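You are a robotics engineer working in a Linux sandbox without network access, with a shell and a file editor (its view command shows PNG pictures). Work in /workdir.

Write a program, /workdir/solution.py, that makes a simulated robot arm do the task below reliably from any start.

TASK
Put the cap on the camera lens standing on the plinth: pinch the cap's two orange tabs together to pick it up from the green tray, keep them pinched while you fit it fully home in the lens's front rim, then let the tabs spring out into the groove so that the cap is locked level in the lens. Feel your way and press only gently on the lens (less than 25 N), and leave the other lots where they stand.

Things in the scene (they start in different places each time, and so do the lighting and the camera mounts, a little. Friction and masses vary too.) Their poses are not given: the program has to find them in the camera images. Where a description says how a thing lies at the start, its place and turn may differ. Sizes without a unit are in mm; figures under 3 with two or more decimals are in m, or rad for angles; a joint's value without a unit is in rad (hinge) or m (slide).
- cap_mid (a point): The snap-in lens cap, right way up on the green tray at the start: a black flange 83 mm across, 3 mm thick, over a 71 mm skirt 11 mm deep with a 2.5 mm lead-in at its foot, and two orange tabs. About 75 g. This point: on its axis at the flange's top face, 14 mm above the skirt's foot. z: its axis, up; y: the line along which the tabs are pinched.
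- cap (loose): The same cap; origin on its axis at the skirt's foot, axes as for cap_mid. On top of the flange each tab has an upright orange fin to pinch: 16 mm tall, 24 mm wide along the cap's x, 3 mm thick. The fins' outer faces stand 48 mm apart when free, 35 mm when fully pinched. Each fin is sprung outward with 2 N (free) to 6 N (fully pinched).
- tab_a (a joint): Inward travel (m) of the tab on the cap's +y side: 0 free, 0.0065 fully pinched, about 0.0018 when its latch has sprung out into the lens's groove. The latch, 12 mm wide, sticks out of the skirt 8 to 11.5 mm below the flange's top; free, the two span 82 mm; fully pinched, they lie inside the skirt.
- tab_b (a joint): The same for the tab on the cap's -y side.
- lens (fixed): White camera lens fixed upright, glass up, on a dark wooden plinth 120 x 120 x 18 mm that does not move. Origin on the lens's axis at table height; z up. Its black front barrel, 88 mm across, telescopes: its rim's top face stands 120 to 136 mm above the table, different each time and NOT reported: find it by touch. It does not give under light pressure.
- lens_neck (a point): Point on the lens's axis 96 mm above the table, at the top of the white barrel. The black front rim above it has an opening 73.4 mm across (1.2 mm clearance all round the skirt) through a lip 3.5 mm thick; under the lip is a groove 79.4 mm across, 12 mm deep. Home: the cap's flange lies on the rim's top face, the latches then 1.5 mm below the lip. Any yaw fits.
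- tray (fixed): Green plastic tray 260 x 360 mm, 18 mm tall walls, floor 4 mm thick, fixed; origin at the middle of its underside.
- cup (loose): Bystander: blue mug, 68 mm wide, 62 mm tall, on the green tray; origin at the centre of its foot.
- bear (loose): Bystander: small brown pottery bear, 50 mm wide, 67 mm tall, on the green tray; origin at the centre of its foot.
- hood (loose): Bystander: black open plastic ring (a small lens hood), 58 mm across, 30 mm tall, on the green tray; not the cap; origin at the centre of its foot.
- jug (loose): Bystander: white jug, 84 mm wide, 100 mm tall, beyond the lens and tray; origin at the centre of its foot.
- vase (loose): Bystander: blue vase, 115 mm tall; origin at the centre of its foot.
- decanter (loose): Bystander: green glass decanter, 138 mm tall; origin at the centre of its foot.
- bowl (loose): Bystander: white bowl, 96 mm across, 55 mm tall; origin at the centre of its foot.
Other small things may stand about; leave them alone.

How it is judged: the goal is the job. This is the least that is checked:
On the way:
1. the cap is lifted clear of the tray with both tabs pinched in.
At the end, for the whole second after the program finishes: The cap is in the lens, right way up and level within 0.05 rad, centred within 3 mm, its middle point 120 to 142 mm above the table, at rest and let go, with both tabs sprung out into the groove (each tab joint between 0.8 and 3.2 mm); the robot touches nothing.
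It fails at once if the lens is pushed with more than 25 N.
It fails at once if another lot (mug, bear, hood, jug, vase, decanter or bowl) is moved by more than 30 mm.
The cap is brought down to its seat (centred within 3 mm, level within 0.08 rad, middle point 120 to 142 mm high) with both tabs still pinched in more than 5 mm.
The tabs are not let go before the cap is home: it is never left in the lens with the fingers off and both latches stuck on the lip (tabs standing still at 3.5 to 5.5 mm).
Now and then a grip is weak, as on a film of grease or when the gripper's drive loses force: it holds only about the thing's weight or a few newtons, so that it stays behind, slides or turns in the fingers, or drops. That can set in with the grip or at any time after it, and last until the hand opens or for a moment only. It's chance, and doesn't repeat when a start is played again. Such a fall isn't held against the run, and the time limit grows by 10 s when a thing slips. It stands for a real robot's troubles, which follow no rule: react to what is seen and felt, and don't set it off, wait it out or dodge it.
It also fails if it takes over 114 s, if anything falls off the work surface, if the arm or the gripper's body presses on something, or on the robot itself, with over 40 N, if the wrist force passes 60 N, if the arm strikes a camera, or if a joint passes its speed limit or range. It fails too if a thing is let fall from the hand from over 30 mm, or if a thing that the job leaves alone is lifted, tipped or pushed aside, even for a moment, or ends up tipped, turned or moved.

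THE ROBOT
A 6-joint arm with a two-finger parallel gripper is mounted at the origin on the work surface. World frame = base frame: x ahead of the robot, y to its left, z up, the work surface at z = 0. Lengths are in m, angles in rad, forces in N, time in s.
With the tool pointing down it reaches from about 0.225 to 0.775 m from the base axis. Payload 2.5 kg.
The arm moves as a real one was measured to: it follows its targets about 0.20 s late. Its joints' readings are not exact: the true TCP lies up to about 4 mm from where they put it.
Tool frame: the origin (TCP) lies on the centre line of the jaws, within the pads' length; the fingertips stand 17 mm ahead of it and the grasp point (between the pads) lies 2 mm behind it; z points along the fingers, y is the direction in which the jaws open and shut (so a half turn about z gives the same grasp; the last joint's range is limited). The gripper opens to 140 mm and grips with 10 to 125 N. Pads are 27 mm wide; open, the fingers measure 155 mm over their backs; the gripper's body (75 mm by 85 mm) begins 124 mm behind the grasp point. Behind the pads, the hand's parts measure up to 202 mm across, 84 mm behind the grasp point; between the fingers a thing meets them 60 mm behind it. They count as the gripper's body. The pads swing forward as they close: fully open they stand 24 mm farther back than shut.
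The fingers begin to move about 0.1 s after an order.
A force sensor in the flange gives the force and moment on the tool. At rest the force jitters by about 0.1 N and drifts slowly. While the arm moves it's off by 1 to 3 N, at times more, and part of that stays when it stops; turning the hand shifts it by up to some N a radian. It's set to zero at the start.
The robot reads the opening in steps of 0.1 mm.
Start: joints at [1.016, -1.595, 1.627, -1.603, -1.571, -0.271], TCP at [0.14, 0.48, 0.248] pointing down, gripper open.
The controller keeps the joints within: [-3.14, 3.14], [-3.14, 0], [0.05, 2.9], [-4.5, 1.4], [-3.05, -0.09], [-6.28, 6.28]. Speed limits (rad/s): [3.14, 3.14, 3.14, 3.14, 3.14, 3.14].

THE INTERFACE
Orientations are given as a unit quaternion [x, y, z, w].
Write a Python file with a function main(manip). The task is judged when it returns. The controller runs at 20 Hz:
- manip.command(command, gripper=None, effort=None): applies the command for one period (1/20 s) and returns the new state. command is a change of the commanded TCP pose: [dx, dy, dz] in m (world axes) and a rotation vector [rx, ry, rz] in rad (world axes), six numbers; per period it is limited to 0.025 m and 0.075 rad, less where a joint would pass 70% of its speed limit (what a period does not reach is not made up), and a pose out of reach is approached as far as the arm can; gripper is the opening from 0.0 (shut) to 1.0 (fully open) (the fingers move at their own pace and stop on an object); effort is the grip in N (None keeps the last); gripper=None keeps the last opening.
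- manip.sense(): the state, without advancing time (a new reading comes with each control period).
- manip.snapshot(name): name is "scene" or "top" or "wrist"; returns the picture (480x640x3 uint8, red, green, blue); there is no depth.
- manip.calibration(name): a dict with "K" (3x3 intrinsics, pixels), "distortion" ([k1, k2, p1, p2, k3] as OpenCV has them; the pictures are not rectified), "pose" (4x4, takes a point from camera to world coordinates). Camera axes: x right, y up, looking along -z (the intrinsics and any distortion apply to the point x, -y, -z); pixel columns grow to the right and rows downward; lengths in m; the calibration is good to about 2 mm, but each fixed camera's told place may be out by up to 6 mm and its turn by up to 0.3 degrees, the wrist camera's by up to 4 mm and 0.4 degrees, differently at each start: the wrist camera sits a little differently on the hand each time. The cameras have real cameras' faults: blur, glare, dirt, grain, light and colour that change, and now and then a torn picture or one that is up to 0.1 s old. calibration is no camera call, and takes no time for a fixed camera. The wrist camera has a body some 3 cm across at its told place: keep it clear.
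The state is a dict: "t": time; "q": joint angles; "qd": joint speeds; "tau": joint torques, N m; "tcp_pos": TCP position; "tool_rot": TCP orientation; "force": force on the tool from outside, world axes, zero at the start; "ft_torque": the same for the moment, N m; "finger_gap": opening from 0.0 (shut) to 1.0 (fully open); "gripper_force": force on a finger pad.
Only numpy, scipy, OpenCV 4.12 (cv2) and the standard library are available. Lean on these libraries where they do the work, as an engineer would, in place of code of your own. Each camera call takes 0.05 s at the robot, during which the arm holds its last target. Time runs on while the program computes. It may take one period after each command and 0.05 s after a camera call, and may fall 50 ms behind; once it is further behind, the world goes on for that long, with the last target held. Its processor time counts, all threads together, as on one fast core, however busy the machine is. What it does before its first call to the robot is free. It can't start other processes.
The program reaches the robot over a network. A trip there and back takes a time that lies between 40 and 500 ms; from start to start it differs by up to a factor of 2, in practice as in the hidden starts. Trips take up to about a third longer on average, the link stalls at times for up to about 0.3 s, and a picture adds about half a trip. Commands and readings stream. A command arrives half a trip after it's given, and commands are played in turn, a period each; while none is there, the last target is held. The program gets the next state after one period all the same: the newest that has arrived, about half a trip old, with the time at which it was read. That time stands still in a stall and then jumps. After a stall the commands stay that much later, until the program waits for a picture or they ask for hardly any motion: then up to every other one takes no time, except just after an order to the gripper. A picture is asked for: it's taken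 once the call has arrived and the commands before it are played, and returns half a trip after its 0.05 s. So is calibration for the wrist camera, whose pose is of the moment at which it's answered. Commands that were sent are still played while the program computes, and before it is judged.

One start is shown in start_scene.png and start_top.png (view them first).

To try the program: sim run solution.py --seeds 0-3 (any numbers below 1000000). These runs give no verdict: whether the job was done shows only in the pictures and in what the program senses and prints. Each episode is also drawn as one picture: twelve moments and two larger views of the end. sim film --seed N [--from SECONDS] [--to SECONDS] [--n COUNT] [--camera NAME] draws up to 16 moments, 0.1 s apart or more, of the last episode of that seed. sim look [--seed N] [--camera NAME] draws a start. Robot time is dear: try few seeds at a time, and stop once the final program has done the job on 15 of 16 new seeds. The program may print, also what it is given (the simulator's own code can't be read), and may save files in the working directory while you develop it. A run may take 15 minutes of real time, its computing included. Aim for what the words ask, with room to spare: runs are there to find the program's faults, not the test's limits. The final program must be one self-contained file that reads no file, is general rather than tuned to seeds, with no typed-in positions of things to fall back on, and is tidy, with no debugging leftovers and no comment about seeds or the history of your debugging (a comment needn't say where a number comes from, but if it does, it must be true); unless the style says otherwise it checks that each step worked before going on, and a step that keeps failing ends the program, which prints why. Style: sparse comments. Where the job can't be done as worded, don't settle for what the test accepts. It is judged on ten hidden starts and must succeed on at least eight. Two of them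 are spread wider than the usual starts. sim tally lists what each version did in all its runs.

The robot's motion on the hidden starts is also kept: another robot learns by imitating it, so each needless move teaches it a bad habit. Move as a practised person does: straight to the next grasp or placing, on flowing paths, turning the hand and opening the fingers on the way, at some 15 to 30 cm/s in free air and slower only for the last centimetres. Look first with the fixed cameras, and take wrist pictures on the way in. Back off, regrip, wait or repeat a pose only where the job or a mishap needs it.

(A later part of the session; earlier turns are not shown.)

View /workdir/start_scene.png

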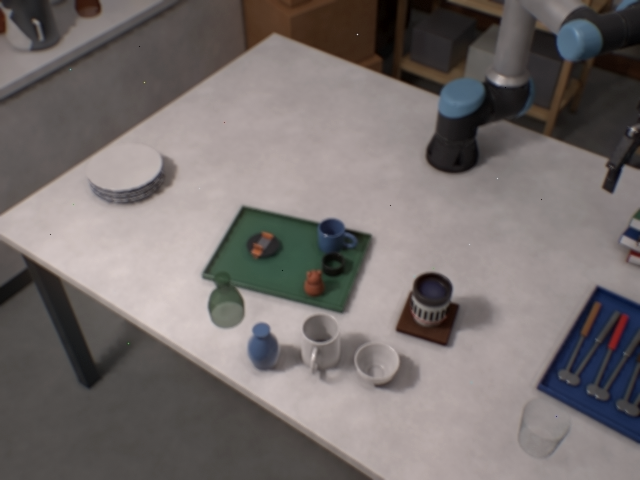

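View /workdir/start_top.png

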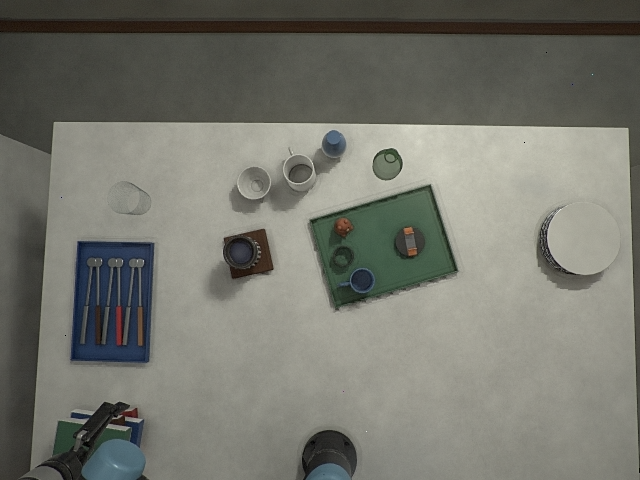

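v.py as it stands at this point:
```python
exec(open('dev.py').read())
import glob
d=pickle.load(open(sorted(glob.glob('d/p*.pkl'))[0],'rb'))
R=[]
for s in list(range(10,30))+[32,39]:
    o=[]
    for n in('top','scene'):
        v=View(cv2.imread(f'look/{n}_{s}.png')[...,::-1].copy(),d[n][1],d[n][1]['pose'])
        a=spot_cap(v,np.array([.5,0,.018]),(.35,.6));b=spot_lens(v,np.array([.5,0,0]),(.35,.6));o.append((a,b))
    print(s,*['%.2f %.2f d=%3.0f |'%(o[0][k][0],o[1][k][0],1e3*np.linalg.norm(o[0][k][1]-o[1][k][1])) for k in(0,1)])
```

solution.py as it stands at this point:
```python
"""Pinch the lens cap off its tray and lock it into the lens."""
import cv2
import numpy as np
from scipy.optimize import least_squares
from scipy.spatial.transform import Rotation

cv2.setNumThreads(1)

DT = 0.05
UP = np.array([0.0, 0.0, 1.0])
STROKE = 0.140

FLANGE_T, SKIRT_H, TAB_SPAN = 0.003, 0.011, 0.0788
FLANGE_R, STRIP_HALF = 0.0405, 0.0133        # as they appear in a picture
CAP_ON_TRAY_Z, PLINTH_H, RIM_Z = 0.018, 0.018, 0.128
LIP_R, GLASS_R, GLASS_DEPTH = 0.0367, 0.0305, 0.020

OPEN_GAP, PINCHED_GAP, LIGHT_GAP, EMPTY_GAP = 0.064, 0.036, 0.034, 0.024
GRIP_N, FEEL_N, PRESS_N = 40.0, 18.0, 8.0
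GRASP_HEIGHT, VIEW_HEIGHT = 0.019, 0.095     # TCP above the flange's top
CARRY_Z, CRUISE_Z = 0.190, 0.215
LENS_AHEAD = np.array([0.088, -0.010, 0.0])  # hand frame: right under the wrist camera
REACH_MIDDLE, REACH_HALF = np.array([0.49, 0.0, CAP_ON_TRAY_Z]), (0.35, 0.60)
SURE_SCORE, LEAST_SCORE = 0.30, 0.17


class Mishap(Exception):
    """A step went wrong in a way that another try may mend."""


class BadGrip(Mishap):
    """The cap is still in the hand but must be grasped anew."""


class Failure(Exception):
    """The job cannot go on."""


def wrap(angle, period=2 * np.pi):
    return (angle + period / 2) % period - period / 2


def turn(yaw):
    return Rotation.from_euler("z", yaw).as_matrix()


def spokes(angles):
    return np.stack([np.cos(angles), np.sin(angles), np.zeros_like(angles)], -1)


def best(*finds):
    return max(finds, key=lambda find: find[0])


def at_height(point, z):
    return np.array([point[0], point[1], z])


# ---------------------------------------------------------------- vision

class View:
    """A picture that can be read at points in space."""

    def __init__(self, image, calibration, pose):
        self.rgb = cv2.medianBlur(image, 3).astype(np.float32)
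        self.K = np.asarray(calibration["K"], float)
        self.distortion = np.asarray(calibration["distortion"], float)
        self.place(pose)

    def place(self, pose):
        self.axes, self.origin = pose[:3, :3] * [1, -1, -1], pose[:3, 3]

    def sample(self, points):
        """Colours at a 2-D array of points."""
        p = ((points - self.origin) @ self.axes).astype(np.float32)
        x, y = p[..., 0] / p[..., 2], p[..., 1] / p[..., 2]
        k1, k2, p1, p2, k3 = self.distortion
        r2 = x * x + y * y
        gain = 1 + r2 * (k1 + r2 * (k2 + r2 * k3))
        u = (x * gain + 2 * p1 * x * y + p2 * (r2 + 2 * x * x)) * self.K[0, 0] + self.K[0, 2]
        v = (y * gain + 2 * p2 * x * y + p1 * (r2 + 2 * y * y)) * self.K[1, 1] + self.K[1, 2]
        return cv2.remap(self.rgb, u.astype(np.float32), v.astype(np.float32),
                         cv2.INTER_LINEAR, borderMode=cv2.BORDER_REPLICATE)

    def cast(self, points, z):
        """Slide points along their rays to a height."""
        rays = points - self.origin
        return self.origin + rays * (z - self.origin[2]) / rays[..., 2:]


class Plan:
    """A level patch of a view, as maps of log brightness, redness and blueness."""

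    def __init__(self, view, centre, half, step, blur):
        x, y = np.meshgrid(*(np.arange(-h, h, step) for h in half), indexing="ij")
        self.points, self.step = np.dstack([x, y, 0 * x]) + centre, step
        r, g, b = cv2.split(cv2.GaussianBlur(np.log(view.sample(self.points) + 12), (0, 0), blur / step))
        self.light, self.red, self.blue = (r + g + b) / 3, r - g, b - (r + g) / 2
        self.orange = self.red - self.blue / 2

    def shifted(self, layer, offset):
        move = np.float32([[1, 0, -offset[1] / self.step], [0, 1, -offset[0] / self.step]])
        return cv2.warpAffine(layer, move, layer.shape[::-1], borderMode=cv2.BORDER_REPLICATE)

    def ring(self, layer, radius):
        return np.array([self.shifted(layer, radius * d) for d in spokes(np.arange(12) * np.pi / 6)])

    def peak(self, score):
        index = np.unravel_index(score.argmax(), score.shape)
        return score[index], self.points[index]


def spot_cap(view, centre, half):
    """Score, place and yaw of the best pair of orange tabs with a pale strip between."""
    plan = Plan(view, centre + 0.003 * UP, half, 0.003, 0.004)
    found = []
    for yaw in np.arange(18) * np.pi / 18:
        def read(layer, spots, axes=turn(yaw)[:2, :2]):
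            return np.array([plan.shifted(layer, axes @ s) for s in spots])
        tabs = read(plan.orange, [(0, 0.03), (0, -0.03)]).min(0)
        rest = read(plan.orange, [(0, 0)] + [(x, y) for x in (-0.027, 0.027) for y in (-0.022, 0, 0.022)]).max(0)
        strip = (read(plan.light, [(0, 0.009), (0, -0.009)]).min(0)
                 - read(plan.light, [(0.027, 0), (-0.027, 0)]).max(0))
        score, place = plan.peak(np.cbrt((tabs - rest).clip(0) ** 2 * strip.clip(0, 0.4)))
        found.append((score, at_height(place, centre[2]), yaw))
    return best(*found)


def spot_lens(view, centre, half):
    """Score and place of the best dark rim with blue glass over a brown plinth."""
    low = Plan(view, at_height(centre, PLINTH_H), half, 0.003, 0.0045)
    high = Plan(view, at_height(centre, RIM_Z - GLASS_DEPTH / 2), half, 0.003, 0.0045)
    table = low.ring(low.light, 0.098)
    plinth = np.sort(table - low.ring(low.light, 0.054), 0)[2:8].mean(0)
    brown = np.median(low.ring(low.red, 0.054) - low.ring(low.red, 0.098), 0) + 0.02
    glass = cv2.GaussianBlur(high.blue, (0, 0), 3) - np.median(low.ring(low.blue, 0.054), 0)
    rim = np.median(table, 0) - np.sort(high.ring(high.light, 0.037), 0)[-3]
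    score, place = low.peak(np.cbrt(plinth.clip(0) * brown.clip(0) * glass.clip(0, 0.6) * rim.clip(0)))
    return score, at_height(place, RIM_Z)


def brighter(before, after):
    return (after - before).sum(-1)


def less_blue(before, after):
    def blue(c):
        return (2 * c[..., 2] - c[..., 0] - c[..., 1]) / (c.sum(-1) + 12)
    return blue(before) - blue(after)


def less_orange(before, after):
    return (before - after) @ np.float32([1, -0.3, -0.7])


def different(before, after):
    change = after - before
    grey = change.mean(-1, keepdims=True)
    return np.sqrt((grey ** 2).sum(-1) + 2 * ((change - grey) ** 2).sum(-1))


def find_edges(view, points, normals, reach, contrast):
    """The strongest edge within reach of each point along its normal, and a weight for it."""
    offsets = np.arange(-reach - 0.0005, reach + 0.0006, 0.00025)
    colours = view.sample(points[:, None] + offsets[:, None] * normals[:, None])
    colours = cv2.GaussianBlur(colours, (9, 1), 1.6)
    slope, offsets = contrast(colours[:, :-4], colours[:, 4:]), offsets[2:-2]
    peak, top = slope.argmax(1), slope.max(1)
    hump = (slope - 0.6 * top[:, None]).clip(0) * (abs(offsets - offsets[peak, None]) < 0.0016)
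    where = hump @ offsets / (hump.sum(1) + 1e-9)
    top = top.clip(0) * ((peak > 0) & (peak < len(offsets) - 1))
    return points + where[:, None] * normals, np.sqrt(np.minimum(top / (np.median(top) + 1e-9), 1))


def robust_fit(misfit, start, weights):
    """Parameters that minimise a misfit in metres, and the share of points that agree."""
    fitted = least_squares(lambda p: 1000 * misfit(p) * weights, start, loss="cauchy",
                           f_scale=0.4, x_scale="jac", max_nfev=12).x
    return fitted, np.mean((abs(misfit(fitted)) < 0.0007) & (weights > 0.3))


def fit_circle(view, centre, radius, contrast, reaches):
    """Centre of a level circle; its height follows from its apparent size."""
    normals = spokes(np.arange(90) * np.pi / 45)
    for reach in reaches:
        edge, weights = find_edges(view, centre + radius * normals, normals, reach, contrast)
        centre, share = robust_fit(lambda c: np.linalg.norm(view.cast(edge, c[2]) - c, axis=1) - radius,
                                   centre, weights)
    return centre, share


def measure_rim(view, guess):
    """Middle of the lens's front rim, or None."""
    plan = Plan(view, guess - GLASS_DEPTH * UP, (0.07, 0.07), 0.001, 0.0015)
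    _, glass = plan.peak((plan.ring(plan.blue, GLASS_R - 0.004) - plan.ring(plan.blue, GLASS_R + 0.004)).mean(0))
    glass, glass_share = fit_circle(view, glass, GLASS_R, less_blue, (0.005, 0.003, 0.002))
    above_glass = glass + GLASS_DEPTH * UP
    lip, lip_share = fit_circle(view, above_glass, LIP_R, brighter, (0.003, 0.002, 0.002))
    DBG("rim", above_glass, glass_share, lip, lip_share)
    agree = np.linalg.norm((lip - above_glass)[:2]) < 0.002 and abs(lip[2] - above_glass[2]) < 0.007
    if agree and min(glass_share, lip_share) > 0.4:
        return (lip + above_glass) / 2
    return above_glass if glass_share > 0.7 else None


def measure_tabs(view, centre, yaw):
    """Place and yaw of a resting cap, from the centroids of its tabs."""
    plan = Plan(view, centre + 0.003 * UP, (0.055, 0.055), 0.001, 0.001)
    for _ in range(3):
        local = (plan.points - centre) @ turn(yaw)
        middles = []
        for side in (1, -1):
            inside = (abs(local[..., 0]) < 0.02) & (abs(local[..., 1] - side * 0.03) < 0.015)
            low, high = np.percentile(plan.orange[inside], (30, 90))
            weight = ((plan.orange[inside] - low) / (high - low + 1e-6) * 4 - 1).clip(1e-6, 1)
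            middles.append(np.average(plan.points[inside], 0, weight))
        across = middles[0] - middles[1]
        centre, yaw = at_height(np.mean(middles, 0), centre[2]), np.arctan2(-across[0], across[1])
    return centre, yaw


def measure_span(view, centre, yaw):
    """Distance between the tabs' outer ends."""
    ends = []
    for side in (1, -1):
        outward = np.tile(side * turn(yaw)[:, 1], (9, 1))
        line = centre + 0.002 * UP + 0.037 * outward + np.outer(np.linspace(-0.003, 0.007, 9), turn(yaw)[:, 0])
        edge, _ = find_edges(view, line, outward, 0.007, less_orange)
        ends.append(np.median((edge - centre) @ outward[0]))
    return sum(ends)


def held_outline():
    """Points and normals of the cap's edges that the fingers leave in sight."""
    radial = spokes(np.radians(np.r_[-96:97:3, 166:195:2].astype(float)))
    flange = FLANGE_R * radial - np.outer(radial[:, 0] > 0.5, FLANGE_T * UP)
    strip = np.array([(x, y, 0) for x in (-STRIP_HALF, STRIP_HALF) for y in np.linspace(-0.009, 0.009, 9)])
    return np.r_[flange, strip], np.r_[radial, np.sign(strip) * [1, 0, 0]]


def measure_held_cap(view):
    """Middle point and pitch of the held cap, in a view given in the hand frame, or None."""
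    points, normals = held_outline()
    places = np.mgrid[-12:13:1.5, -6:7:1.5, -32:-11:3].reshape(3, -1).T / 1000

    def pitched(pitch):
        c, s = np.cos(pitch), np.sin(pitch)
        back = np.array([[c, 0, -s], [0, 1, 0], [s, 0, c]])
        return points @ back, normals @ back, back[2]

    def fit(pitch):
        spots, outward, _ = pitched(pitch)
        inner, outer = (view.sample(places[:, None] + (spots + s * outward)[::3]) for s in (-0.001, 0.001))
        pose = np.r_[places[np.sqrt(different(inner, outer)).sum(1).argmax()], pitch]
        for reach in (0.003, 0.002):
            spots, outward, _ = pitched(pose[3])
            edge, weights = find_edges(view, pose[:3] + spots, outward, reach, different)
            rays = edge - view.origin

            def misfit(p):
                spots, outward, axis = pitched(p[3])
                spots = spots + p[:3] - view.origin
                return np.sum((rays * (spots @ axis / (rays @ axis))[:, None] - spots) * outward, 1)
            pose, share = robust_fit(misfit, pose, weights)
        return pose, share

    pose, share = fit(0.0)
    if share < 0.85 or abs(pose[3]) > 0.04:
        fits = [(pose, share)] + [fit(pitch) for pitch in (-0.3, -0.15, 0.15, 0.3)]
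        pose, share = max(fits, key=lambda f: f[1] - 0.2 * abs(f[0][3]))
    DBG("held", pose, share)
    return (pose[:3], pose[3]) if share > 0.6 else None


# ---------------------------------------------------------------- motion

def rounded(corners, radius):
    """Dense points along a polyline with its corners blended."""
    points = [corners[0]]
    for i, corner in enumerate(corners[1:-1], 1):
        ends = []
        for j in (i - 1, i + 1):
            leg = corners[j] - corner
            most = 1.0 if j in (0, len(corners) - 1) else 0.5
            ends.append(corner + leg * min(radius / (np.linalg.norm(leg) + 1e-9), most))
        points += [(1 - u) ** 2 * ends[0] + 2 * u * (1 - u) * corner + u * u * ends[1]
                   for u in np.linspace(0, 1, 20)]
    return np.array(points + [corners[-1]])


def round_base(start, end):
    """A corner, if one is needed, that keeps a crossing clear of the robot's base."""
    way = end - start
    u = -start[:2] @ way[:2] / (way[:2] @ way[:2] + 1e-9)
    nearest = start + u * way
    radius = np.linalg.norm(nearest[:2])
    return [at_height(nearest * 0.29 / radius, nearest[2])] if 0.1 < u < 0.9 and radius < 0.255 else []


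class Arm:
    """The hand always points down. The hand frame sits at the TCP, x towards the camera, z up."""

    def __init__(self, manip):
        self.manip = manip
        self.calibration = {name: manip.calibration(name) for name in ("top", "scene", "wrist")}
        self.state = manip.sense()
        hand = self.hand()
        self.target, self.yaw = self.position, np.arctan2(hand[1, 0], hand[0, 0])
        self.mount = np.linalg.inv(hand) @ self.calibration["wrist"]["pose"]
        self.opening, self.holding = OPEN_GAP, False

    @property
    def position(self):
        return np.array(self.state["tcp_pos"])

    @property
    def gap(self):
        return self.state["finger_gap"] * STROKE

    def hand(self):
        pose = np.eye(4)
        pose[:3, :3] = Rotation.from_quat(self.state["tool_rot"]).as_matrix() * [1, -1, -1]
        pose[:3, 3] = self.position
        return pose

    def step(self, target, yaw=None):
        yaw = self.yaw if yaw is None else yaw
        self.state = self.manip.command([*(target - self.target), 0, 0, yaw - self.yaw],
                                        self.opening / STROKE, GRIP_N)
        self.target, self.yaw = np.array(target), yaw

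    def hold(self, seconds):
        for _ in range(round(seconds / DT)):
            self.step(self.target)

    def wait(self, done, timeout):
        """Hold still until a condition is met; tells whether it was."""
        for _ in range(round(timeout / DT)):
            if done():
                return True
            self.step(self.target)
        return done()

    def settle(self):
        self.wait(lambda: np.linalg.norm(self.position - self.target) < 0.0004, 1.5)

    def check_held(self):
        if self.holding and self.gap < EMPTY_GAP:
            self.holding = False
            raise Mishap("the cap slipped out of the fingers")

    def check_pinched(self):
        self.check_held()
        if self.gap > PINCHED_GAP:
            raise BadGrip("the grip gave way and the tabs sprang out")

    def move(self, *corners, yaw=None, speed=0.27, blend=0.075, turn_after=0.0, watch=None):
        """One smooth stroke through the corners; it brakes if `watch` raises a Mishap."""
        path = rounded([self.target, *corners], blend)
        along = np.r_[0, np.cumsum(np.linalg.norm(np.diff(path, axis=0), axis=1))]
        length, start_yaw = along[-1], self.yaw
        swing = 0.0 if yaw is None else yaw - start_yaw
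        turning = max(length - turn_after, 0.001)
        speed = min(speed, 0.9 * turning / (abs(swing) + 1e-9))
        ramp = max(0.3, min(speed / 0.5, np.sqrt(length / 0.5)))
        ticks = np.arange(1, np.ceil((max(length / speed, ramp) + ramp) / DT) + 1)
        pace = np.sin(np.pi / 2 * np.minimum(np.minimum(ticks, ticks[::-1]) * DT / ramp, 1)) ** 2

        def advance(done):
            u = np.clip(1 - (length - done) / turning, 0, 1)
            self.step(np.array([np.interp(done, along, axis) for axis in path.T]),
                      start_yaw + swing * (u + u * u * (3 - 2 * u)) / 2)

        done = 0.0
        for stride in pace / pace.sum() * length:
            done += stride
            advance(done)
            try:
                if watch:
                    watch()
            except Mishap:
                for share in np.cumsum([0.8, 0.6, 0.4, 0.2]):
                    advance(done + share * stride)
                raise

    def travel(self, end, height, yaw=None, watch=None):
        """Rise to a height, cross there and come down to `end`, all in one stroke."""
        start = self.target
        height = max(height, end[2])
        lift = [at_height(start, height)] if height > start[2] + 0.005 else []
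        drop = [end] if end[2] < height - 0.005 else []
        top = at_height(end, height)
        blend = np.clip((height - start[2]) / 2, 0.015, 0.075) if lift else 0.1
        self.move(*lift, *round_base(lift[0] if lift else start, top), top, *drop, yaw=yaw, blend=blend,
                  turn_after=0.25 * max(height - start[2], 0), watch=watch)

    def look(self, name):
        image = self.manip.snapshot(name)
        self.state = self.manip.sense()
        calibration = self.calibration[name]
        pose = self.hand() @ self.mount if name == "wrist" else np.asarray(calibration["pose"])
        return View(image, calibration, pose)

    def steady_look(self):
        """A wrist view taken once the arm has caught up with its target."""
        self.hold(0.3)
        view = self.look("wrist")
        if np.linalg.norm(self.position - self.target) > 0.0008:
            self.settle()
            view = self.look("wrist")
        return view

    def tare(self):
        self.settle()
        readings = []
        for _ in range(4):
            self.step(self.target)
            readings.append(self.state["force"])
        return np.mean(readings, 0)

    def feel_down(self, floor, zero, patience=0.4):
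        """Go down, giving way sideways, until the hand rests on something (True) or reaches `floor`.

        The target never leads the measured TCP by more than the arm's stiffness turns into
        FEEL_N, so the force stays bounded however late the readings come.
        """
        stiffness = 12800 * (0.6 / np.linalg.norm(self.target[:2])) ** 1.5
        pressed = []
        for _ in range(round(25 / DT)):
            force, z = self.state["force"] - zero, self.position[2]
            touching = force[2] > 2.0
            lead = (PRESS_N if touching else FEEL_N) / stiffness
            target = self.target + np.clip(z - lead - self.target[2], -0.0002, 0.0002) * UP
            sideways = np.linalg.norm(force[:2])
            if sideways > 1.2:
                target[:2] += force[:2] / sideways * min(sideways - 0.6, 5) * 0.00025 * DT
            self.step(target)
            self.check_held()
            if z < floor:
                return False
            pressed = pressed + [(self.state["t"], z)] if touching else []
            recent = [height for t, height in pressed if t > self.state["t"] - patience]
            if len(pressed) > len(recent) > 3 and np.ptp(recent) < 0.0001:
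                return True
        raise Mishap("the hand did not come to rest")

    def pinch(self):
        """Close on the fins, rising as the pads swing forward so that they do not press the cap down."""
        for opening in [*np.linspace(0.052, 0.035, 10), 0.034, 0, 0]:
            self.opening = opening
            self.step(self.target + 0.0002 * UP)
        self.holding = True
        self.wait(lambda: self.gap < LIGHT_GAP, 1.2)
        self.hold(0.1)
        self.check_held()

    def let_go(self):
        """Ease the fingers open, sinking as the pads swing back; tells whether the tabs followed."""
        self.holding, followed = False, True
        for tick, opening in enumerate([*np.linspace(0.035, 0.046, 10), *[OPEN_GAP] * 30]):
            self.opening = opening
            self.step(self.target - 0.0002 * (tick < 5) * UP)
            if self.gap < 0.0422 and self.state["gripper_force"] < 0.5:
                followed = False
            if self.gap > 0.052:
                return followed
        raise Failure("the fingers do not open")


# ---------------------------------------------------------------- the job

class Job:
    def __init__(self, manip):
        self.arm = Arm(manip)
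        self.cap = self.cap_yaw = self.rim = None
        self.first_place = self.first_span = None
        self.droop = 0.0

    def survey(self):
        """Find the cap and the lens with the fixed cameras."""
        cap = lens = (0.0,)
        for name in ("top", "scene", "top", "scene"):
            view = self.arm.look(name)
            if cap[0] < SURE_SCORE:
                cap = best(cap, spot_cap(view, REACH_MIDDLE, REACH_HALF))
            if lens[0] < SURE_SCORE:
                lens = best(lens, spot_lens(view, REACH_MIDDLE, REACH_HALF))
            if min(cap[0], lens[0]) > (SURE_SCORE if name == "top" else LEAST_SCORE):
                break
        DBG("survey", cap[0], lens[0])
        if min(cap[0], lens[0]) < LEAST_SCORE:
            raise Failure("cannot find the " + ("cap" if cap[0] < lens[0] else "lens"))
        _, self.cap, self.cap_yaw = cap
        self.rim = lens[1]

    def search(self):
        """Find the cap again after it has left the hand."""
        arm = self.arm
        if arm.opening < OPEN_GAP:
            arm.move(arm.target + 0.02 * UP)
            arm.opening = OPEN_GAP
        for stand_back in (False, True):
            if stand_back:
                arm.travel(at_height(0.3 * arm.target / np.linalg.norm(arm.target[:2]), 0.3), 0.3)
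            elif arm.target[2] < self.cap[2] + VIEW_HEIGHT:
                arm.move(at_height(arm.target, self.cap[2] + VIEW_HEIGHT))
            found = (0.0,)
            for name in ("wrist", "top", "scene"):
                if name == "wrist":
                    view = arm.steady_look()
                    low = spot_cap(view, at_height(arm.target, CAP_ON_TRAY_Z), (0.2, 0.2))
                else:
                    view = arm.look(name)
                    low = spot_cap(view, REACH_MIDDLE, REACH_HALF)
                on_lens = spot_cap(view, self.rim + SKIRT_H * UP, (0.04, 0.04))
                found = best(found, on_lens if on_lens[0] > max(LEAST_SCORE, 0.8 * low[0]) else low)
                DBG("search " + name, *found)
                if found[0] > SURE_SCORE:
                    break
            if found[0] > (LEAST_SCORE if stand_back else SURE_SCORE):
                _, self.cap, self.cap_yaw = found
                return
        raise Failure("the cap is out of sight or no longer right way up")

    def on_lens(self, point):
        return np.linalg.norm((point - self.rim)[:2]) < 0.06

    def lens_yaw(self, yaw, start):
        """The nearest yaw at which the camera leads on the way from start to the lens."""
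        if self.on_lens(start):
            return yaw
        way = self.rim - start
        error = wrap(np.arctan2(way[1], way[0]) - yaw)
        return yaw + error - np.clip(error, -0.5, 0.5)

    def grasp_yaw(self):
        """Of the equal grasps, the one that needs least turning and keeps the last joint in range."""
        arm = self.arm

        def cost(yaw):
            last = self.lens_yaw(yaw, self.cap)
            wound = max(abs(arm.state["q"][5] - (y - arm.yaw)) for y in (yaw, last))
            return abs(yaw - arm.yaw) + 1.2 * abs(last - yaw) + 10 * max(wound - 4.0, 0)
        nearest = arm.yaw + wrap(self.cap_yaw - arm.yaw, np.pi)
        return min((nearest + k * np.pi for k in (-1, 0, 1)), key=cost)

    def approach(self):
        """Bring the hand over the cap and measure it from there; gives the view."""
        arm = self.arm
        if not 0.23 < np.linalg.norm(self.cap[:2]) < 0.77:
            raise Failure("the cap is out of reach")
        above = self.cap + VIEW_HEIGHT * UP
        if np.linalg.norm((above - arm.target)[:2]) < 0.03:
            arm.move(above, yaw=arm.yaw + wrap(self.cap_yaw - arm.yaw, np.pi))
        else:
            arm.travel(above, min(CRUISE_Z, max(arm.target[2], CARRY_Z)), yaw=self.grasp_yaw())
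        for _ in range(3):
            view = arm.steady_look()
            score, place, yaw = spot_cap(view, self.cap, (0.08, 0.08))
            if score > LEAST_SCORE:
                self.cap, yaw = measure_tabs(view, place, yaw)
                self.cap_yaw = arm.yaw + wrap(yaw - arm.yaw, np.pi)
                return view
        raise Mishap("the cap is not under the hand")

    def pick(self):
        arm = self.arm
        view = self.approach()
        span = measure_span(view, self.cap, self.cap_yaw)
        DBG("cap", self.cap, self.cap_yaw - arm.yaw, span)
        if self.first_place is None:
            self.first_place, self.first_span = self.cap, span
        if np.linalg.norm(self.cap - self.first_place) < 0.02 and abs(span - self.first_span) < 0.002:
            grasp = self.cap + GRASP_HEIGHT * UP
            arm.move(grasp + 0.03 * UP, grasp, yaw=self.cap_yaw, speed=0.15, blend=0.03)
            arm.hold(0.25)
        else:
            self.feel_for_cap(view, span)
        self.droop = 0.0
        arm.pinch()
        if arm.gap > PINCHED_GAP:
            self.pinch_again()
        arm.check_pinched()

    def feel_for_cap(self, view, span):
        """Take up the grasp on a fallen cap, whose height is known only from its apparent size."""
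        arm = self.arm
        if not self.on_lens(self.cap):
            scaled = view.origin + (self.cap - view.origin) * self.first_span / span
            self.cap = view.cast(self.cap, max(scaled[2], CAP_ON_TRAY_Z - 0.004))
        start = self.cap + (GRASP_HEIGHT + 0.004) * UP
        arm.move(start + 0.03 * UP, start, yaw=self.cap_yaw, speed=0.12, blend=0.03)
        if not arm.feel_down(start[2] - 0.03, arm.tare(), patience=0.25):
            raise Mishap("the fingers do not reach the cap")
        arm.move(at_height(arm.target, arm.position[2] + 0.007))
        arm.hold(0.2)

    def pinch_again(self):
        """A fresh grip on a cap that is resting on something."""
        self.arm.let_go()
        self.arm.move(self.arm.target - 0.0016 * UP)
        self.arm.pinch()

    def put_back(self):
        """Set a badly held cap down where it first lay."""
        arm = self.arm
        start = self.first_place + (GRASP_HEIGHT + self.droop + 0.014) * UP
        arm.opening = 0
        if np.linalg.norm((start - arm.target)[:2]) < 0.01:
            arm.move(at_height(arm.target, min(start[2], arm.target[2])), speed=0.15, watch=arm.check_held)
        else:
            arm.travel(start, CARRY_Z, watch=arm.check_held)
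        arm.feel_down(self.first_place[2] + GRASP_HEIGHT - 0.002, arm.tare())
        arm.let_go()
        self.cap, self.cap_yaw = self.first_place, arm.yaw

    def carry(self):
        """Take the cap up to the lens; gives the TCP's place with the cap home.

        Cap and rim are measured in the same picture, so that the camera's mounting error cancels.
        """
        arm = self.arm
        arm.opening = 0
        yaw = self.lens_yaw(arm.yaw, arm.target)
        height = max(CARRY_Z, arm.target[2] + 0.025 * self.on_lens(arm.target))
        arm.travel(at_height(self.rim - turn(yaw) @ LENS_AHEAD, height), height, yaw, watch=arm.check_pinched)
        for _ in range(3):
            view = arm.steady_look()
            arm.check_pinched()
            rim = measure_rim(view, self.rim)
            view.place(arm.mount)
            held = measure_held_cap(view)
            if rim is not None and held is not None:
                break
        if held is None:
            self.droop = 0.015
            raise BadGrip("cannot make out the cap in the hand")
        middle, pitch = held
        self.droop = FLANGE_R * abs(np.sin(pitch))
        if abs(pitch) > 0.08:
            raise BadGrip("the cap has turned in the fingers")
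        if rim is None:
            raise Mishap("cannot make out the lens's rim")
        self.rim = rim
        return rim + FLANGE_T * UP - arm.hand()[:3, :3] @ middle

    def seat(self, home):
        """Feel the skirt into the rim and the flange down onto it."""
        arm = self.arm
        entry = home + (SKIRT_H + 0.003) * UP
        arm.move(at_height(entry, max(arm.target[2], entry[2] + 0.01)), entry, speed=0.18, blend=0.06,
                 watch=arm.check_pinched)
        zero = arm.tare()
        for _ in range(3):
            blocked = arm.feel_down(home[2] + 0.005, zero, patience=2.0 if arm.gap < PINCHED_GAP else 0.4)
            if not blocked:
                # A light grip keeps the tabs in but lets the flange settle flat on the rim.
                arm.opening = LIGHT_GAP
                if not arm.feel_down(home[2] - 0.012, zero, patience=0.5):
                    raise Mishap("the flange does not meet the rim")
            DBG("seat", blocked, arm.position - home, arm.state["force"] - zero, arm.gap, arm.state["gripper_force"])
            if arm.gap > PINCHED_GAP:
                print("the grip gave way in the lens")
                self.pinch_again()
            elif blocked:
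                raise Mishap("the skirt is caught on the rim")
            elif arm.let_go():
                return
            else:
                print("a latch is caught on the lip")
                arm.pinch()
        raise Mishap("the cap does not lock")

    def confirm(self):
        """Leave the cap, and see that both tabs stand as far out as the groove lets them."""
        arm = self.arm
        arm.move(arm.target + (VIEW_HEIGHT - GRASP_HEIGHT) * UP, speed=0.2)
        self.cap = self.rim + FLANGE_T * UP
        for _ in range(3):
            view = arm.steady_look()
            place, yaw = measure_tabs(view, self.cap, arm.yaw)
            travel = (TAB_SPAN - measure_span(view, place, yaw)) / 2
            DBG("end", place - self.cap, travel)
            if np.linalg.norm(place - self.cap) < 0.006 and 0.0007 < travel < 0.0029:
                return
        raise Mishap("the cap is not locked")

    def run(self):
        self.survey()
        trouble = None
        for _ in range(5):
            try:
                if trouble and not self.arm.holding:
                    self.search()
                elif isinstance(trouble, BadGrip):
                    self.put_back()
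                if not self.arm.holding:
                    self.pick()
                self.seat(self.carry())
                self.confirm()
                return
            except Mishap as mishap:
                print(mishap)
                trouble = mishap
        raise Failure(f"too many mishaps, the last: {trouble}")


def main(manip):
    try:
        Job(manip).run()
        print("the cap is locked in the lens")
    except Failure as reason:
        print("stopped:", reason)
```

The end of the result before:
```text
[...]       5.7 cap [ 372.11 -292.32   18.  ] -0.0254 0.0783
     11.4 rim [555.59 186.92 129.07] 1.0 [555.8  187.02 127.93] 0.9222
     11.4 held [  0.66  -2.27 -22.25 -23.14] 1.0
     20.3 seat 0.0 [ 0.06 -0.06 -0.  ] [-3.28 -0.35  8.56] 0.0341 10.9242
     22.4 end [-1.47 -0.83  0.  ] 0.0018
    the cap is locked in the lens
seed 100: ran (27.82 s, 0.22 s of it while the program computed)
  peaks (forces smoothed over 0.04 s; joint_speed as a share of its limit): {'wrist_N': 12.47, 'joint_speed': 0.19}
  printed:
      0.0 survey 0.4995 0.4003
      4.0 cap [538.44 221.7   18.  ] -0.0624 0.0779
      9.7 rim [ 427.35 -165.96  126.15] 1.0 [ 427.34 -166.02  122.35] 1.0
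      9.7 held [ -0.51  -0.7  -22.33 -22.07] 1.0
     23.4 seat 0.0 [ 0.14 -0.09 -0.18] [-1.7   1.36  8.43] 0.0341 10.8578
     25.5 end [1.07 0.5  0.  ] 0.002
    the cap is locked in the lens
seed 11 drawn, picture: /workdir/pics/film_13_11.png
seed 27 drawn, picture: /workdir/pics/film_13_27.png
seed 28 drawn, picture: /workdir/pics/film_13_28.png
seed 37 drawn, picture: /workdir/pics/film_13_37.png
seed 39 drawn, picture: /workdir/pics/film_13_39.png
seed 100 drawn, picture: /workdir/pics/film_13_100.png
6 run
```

```bash
cd /workdir; sed -i 's/GRIP_N, FEEL_N, PRESS_N = 40.0, 18.0, 8.0/GRIP_N, FEEL_N, PRESS_N = 40.0, 20.0, 8.0/' solution.py
cat > faults.py <<'E'

ST = {'n': 0, 'on': False, 'done': False, 'phase': '', 'k': 0}
for _name in ('carry', 'seat', 'put_back', 'pick'):
    def _wrap(f, name):
        def g(self, *a):
            ST['phase'], ST['k'] = name, 0
            if name == 'seat' and MODE[0] == 'offset' and not ST['done']:
                ST['done'] = True; a = (a[0] + turn(self.arm.yaw) @ np.array(MODE[1]),)
            return f(self, *a)
        return g
    setattr(Job, _name, _wrap(getattr(Job, _name), _name))
def FAULT(s, g, e):
    ST['k'] += 1
    if MODE[0] != 'offset' and not ST['done'] and ST['phase'] == MODE[1] and ST['k'] == MODE[2]:
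        ST['on'] = ST['done'] = True; DBG('FAULT')
    if ST['on']:
        ST['n'] += 1
        if g * 140 > 55 or (MODE[0] == 'drop' and ST['n'] > MODE[3]): ST['on'] = False
        elif MODE[0] == 'drop': return 50 / 140, e
        else: return max(g, MODE[3] / 140), e
    return g, e
E
t(){ (cat solution.py tail.py faults.py; echo "MODE=$2") > dev$1.py; sim run dev$1.py --seeds $1 | grep -v ' rim \| held '; }
t 101 "('offset',(.002,.002,0))"; t 102 "('offset',(-.006,0,0))"; t 103 "('drop','carry',1,8)"; t 104 "('drop','carry',32,6)"; t 105 "('weak','carry',25,44)"; t 106 "('drop','seat',45,8)"
```

```text
seed 101: ran (37.61 s, 0.21 s of it while the program computed)
  peaks (forces smoothed over 0.04 s; joint_speed as a share of its limit): {'wrist_N': 12.07, 'joint_speed': 0.46}
  printed:
      0.0 survey 0.3796 0.4273
      5.4 cap [ 456.22 -262.67   18.  ] 0.0015 0.0785
     18.8 seat 1.0 [ 0.08 -0.22 11.07] [-0.59 -0.81  7.69] 0.0308 40.3908
    the skirt is caught on the rim
     33.1 seat 0.0 [ 0.41  1.67 -0.18] [-1.79  0.76  7.99] 0.0341 10.87
     35.3 end [1.1  0.96 0.  ] 0.0018
    the cap is locked in the lens
seed 101 drawn, picture: /workdir/pics/film_14_101.png
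1 run
seed 102: ran (37.96 s, 0.21 s of it while the program computed)
  peaks (forces smoothed over 0.04 s; joint_speed as a share of its limit): {'wrist_N': 12.86, 'joint_speed': 0.2}
  printed:
      0.0 survey 0.5115 0.3103
      4.1 cap [482.57 192.41  18.  ] -0.093 0.0773
     18.5 seat 1.0 [ 0.17 -0.22 10.03] [-0.58 -0.83  7.41] 0.0308 40.3057
    the skirt is caught on the rim
     33.2 seat 0.0 [ 0.22 -0.47 -0.49] [-0.52 -0.37  7.3 ] 0.0341 10.6887
     35.5 end [-0.61 -0.47  0.  ] 0.0016
    the cap is locked in the lens
seed 102 drawn, picture: /workdir/pics/film_15_102.png
1 run
seed 103: ran (35.43 s, 0.19 s of it while the program computed)
  peaks (forces smoothed over 0.04 s; joint_speed as a share of its limit): {'wrist_N': 12.2, 'joint_speed': 0.24}
  printed:
      0.0 survey 0.4857 0.4958
      5.2 cap [ 561.04 -183.67   18.  ] 0.0724 0.0784
      8.6 FAULT
    the grip gave way and the tabs sprang out
    the cap slipped out of the fingers
     10.8 search wrist 0.508 [ 564.67 -183.51   18.  ] 1.5708
     12.9 cap [ 563.46 -182.96   18.  ] -0.1026 0.0782
     30.7 seat 0.0 [ 0.94 -0.81  0.71] [-1.45 -0.37  8.25] 0.0341 10.7885
     33.1 end [ 1.36 -2.7   0.  ] 0.0017
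    the cap is locked in the lens
seed 103 drawn, picture: /workdir/pics/film_16_103.png
1 run
seed 104: ran (48.81 s, 0.22 s of it while the program computed)
  peaks (forces smoothed over 0.04 s; joint_speed as a share of its limit): {'wrist_N': 15.13, 'joint_speed': 0.25}
  printed:
      0.0 survey 0.5091 0.4441
      4.1 cap [472.69 176.92  18.  ] -0.0485 0.0785
      8.8 FAULT
    the cap slipped out of the fingers
     11.6 search wrist 0.5835 [451.28   0.02  18.  ] 2.4435
     13.7 cap [452.63   0.44  18.  ] -0.0104 0.077
     44.1 seat 0.0 [ 0.18 -0.07 -2.15] [-1.86  1.04  9.15] 0.0341 11.1015
     46.4 end [-0.14  0.92  0.  ] 0.0021
    the cap is locked in the lens
seed 104 drawn, picture: /workdir/pics/film_17_104.png
1 run
seed 105: ran (42.53 s, 0.2 s of it while the program computed)
  peaks (forces smoothed over 0.04 s; joint_speed as a share of its limit): {'wrist_N': 15.0, 'joint_speed': 0.29}
  printed:
      0.0 survey 0.4272 0.3613
      4.4 cap [580.56 132.11  18.  ] 0.0409 0.079
      8.8 FAULT
    the grip gave way and the tabs sprang out
     21.9 cap [579.55 127.57  18.  ] 0.0077 0.0792
     37.9 seat 0.0 [ 0.11 -0.04 -0.87] [-1.13  0.11  8.46] 0.0341 10.8888
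     40.2 end [-0.75 -0.41  0.  ] 0.0018
    the cap is locked in the lens
seed 105 drawn, picture: /workdir/pics/film_18_105.png
1 run
seed 106: ran (37.21 s, 0.21 s of it while the program computed)
  peaks (forces smoothed over 0.04 s; joint_speed as a share of its limit): {'wrist_N': 13.07, 'joint_speed': 0.24}
  printed:
      0.0 survey 0.5264 0.414
      5.3 cap [ 521.16 -209.71   18.  ] 0.0071 0.0783
     14.3 FAULT
     20.7 seat 1.0 [ 0.43 -0.07  5.47] [0.77 0.43 6.59] 0.0294 43.3279
    the skirt is caught on the rim
     32.7 seat 0.0 [ 0.94  0.67 -2.18] [-0.36  0.46  8.74] 0.0341 8.7948
     34.9 end [2.02 0.34 0.  ] 0.0021
    the cap is locked in the lens
seed 106 drawn, picture: /workdir/pics/film_19_106.png
1 run
```

```bash
cd /workdir; cat > v.py <<'E'
import pickle,glob,cv2,numpy as np
from scipy.spatial.transform import Rotation
np.set_printoptions(precision=2,suppress=True,linewidth=170)
F=sorted(glob.glob('d/r*.pkl'))
def AA(s): return Rotation.from_quat(s['tool_rot']).as_matrix()*[1,-1,-1]
for f in F[:3]:
    d=pickle.load(open(f,'rb'));D={x[0]:x for x in d['dbg']}
    S=[l[3] for l in d['log'] if D['seat'][1]+1.5<l[3]['t']<D['TRUE'][1]]
    Fo=np.array([s['force'] for s in S]);M=np.array([s['ft_torque'] for s in S])
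    print('h',np.polyfit(Fo[:,1],M[:,0],1)[0],-np.polyfit(Fo[:,0],M[:,1],1)[0])
for f in F[3:]:
    d=pickle.load(open(f,'rb'));L=d['log'];t=np.array([l[3]['t'] for l in L]);print(f)
    for x in d['dbg']:
        if x[0]=='rim':
            s=[p[2] for p in d['pics'] if p[2]['t']>=x[1]][0];A=AA(s);k=np.searchsorted(t,s['t'],'right')+1
            print('  look: resid',(s['tcp_pos']-L[k][3]['tcp_pos'])@A*1e3,'qd %.3f'%abs(s['qd']).max(),'rim',x[2][0]*1e3,'lip-glass',(x[2][2]-x[2][0])@A*1e3,'%.2f %.2f'%(x[2][1],x[2][3]))
        if x[0]=='held': print('  held',x[2][0]*1e3,x[2][1])
        if x[0]=='end': print('  end',x[2][0]@A*1e3)
        if x[0]=='seat':
            k=np.searchsorted(t,x[1]);z=L[k][3]['tcp_pos'][2]
            j=max(i for i in range(k) if L[i][3]['tcp_pos'][2]>z+.0015)
            g=lambda n,i:np.mean([l[3][n] for l in L[i-5:i]],0)
            Fo=(g('force',k)-g('force',j))@A;M=(g('ft_torque',k)-g('ft_torque',j))@A;h=.265
            print('  seat',x[2][0],x[2][1]@A*1e3,'F',Fo,'M',M,'cop',np.array([-(M[1]+h*Fo[0]),M[0]-h*Fo[1]])/Fo[2]*1e3)
E
python3 v.py
```

```text
h 0.3456147222606648 0.3465838850614295
h 0.3494941555170459 0.3517261343269938
h 0.3368944686923621 0.3244018758358096
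d/r1799214169541.pkl
  look: resid [-0.02  0.02  0.  ] qd 0.003 rim [562.43 -39.66 129.1 ] lip-glass [-0.1   0.37  3.24] 0.71 0.94
  held [ -0.97   0.67 -24.41 -22.84] 0.9693877551020408
  seat False [0.11 0.17 0.96] F [-1.45 -2.47  9.24] M [-0.72  0.5   0.01] cop [-12.6   -7.49]
  end [-0.18 -0.16 -0.  ]
d/r1799214170748.pkl
  look: resid [-0.14  0.06  0.01] qd 0.005 rim [433.48 129.45 132.66] lip-glass [-0.38 -0.04 -1.99] 1.00 0.97
  held [  0.04  -3.42 -24.59 -28.27] 0.9489795918367347
  seat False [-0.13 -0.09  0.9 ] F [1.88 1.41 8.31] M [ 0.41 -0.62  0.01] cop [14.3   4.69]
  end [-0.82  0.28  0.  ]
d/r1799214175471.pkl
  look: resid [-0.04  0.03  0.  ] qd 0.002 rim [ 389.82 -297.22  121.08] lip-glass [-0.13  0.39 -1.2 ] 0.97 0.99
  held [ -1.98  -2.56 -24.4  -15.98] 0.9795918367346939
  seat False [ 0.15  0.15 -1.31] F [-2.64 -1.27 11.21] M [-0.31  1.13 -0.  ] cop [-38.8    2.58]
  end [-0.82  0.84 -0.  ]
d/r1799214175519.pkl
  look: resid [-0.02 -0.01  0.  ] qd 0.003 rim [389.2  257.45 122.66] lip-glass [-0.33 -0.04 -1.46] 0.99 1.00
  held [ -0.75   0.06 -26.1   -6.02] 1.0
  seat False [ 0.09 -0.22 -0.53] F [-1.07  2.22 10.  ] M [ 0.88  0.33 -0.01] cop [-4.16 29.26]
  end [-0.33 -2.12  0.  ]
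d/r1799214194955.pkl
  look: resid [-0.31  0.2  -0.01] qd 0.010 rim [555.59 186.92 129.07] lip-glass [ 0.07 -0.21 -1.14] 1.00 0.92
  held [  0.66  -2.27 -22.25 -23.14] 1.0
  seat False [-0.06 -0.05 -0.  ] F [0.03 3.47 9.92] M [1.14 0.07 0.01] cop [-7.93 22.66]
  end [-0.64  1.56 -0.  ]
d/r1799214199185.pkl
  look: resid [-0.04  0.02 -0.  ] qd 0.001 rim [ 427.35 -165.96  126.15] lip-glass [ 0.06 -0.02 -3.8 ] 1.00 1.00
  held [ -0.51  -0.7  -22.33 -22.07] 1.0
  seat False [ 0.12  0.12 -0.18] F [-2.62 -2.43 11.5 ] M [-0.87  0.95  0.  ] cop [-22.66 -19.24]
  end [-0.25  1.15  0.  ]
d/r1799214269196.pkl
  look: resid [-0.18  0.11 -0.  ] qd 0.010 rim [497.07 267.83 122.07] lip-glass [ 0.24 -0.1  -4.4 ] 0.92 0.97
  held [  0.58  -1.02 -21.71 -19.21] 1.0
  seat True [-0.23  0.02 11.07] F [-0.5   0.73  7.38] M [0.28 0.05 0.02] cop [11.74 12.02]
  look: resid [ 0.04 -0.   -0.  ] qd 0.003 rim [496.75 263.81 122.18] lip-glass [ 0.27 -0.19 -3.56] 0.91 0.96
  held [  0.6   -1.02 -21.63 -21.69] 1.0
  seat False [ 1.35 -1.06 -0.18] F [ 0.59  3.34 11.02] M [ 1.19 -0.11  0.  ] cop [-4.3  28.07]
  end [ 0.43 -1.4   0.  ]
d/r1799214309653.pkl
  look: resid [-0.03  0.02 -0.  ] qd 0.002 rim [ 503.13 -146.75  115.21] lip-glass [-0.04  0.38  5.28] 0.81 0.90
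  held [ -1.7   -0.57 -26.56 -10.77] 1.0
  seat True [ 0.27  0.03 10.03] F [ 0.43 -1.    7.29] M [-0.39  0.28  0.01] cop [-54.37 -16.88]
  look: resid [ 0.02 -0.    0.  ] qd 0.002 rim [ 502.58 -144.39  114.84] lip-glass [0.37 0.12 4.76] 0.80 0.92
  held [ -1.68  -0.56 -26.56  -9.43] 0.9693877551020408
  seat False [ 0.52 -0.07 -0.49] F [-0.92 -0.21  7.08] M [0.03 0.3  0.01] cop [-8.03 12.31]
  end [ 0.07 -0.77 -0.  ]
d/r1799214341606.pkl
  look: resid [-0.07 -0.02 -0.  ] qd 0.003 rim [509.92 295.14 132.64] lip-glass [ 0.16  0.07 -1.08] 0.96 0.96
  held [  0.09  -2.41 -23.51 -10.24] 0.9591836734693877
  seat False [-0.71 -1.02  0.71] F [-0.62  2.93 10.19] M [0.82 0.33 0.03] cop [-15.92   4.41]
  end [-2.55 -1.63  0.  ]
d/r1799214378786.pkl
  look: resid [-0.01  0.01 -0.  ] qd 0.003 rim [ 512.51 -111.02  129.32] lip-glass [-0.13  0.1  -4.54] 0.98 0.97
  held [  1.28  -0.11 -21.3  -22.34] 0.9591836734693877
  seat False [ 0.19  0.06 -2.15] F [-3.89 -0.97 12.75] M [-0.39  1.32 -0.  ] cop [-22.74 -10.08]
  end [-0.71  0.6  -0.  ]
d/r1799214419608.pkl
  look: resid [-0.04  0.04 -0.  ] qd 0.002 rim [ 600.34 -111.24  122.57] lip-glass [-0.07 -0.06 -3.51] 1.00 0.93
  held [  1.3   -4.3  -23.17  -4.43] 0.9387755102040817
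  seat False [ 0.1   0.06 -0.87] F [-1.33 -0.94  8.47] M [-0.35  0.58  0.02] cop [-26.67 -12.17]
  end [-0.11 -0.85 -0.  ]
d/r1799214458765.pkl
  look: resid [-0.02 -0.01 -0.  ] qd 0.002 rim [613.05 298.82 132.01] lip-glass [-0.25 -0.13  0.41] 0.99 0.98
  held [  0.15  -0.83 -21.28 -22.18] 0.9795918367346939
  seat True [ 0.22 -0.38  5.47] F [0.35 0.21 6.49] M [ 0.08 -0.13 -0.  ] cop [5.08 3.79]
  look: resid [ 0.03 -0.01  0.  ] qd 0.002 rim [612.58 297.37 131.5 ] lip-glass [-0.12 -0.02  0.59] 0.99 0.97
  held [  0.1   -0.79 -28.36 -23.66] 0.9693877551020408
  seat False [ 1.11 -0.31 -2.18] F [-0.86  0.86  7.98] M [ 0.16  0.24 -0.01] cop [-0.82 -9.17]
  end [ 1.54 -1.36  0.  ]
```

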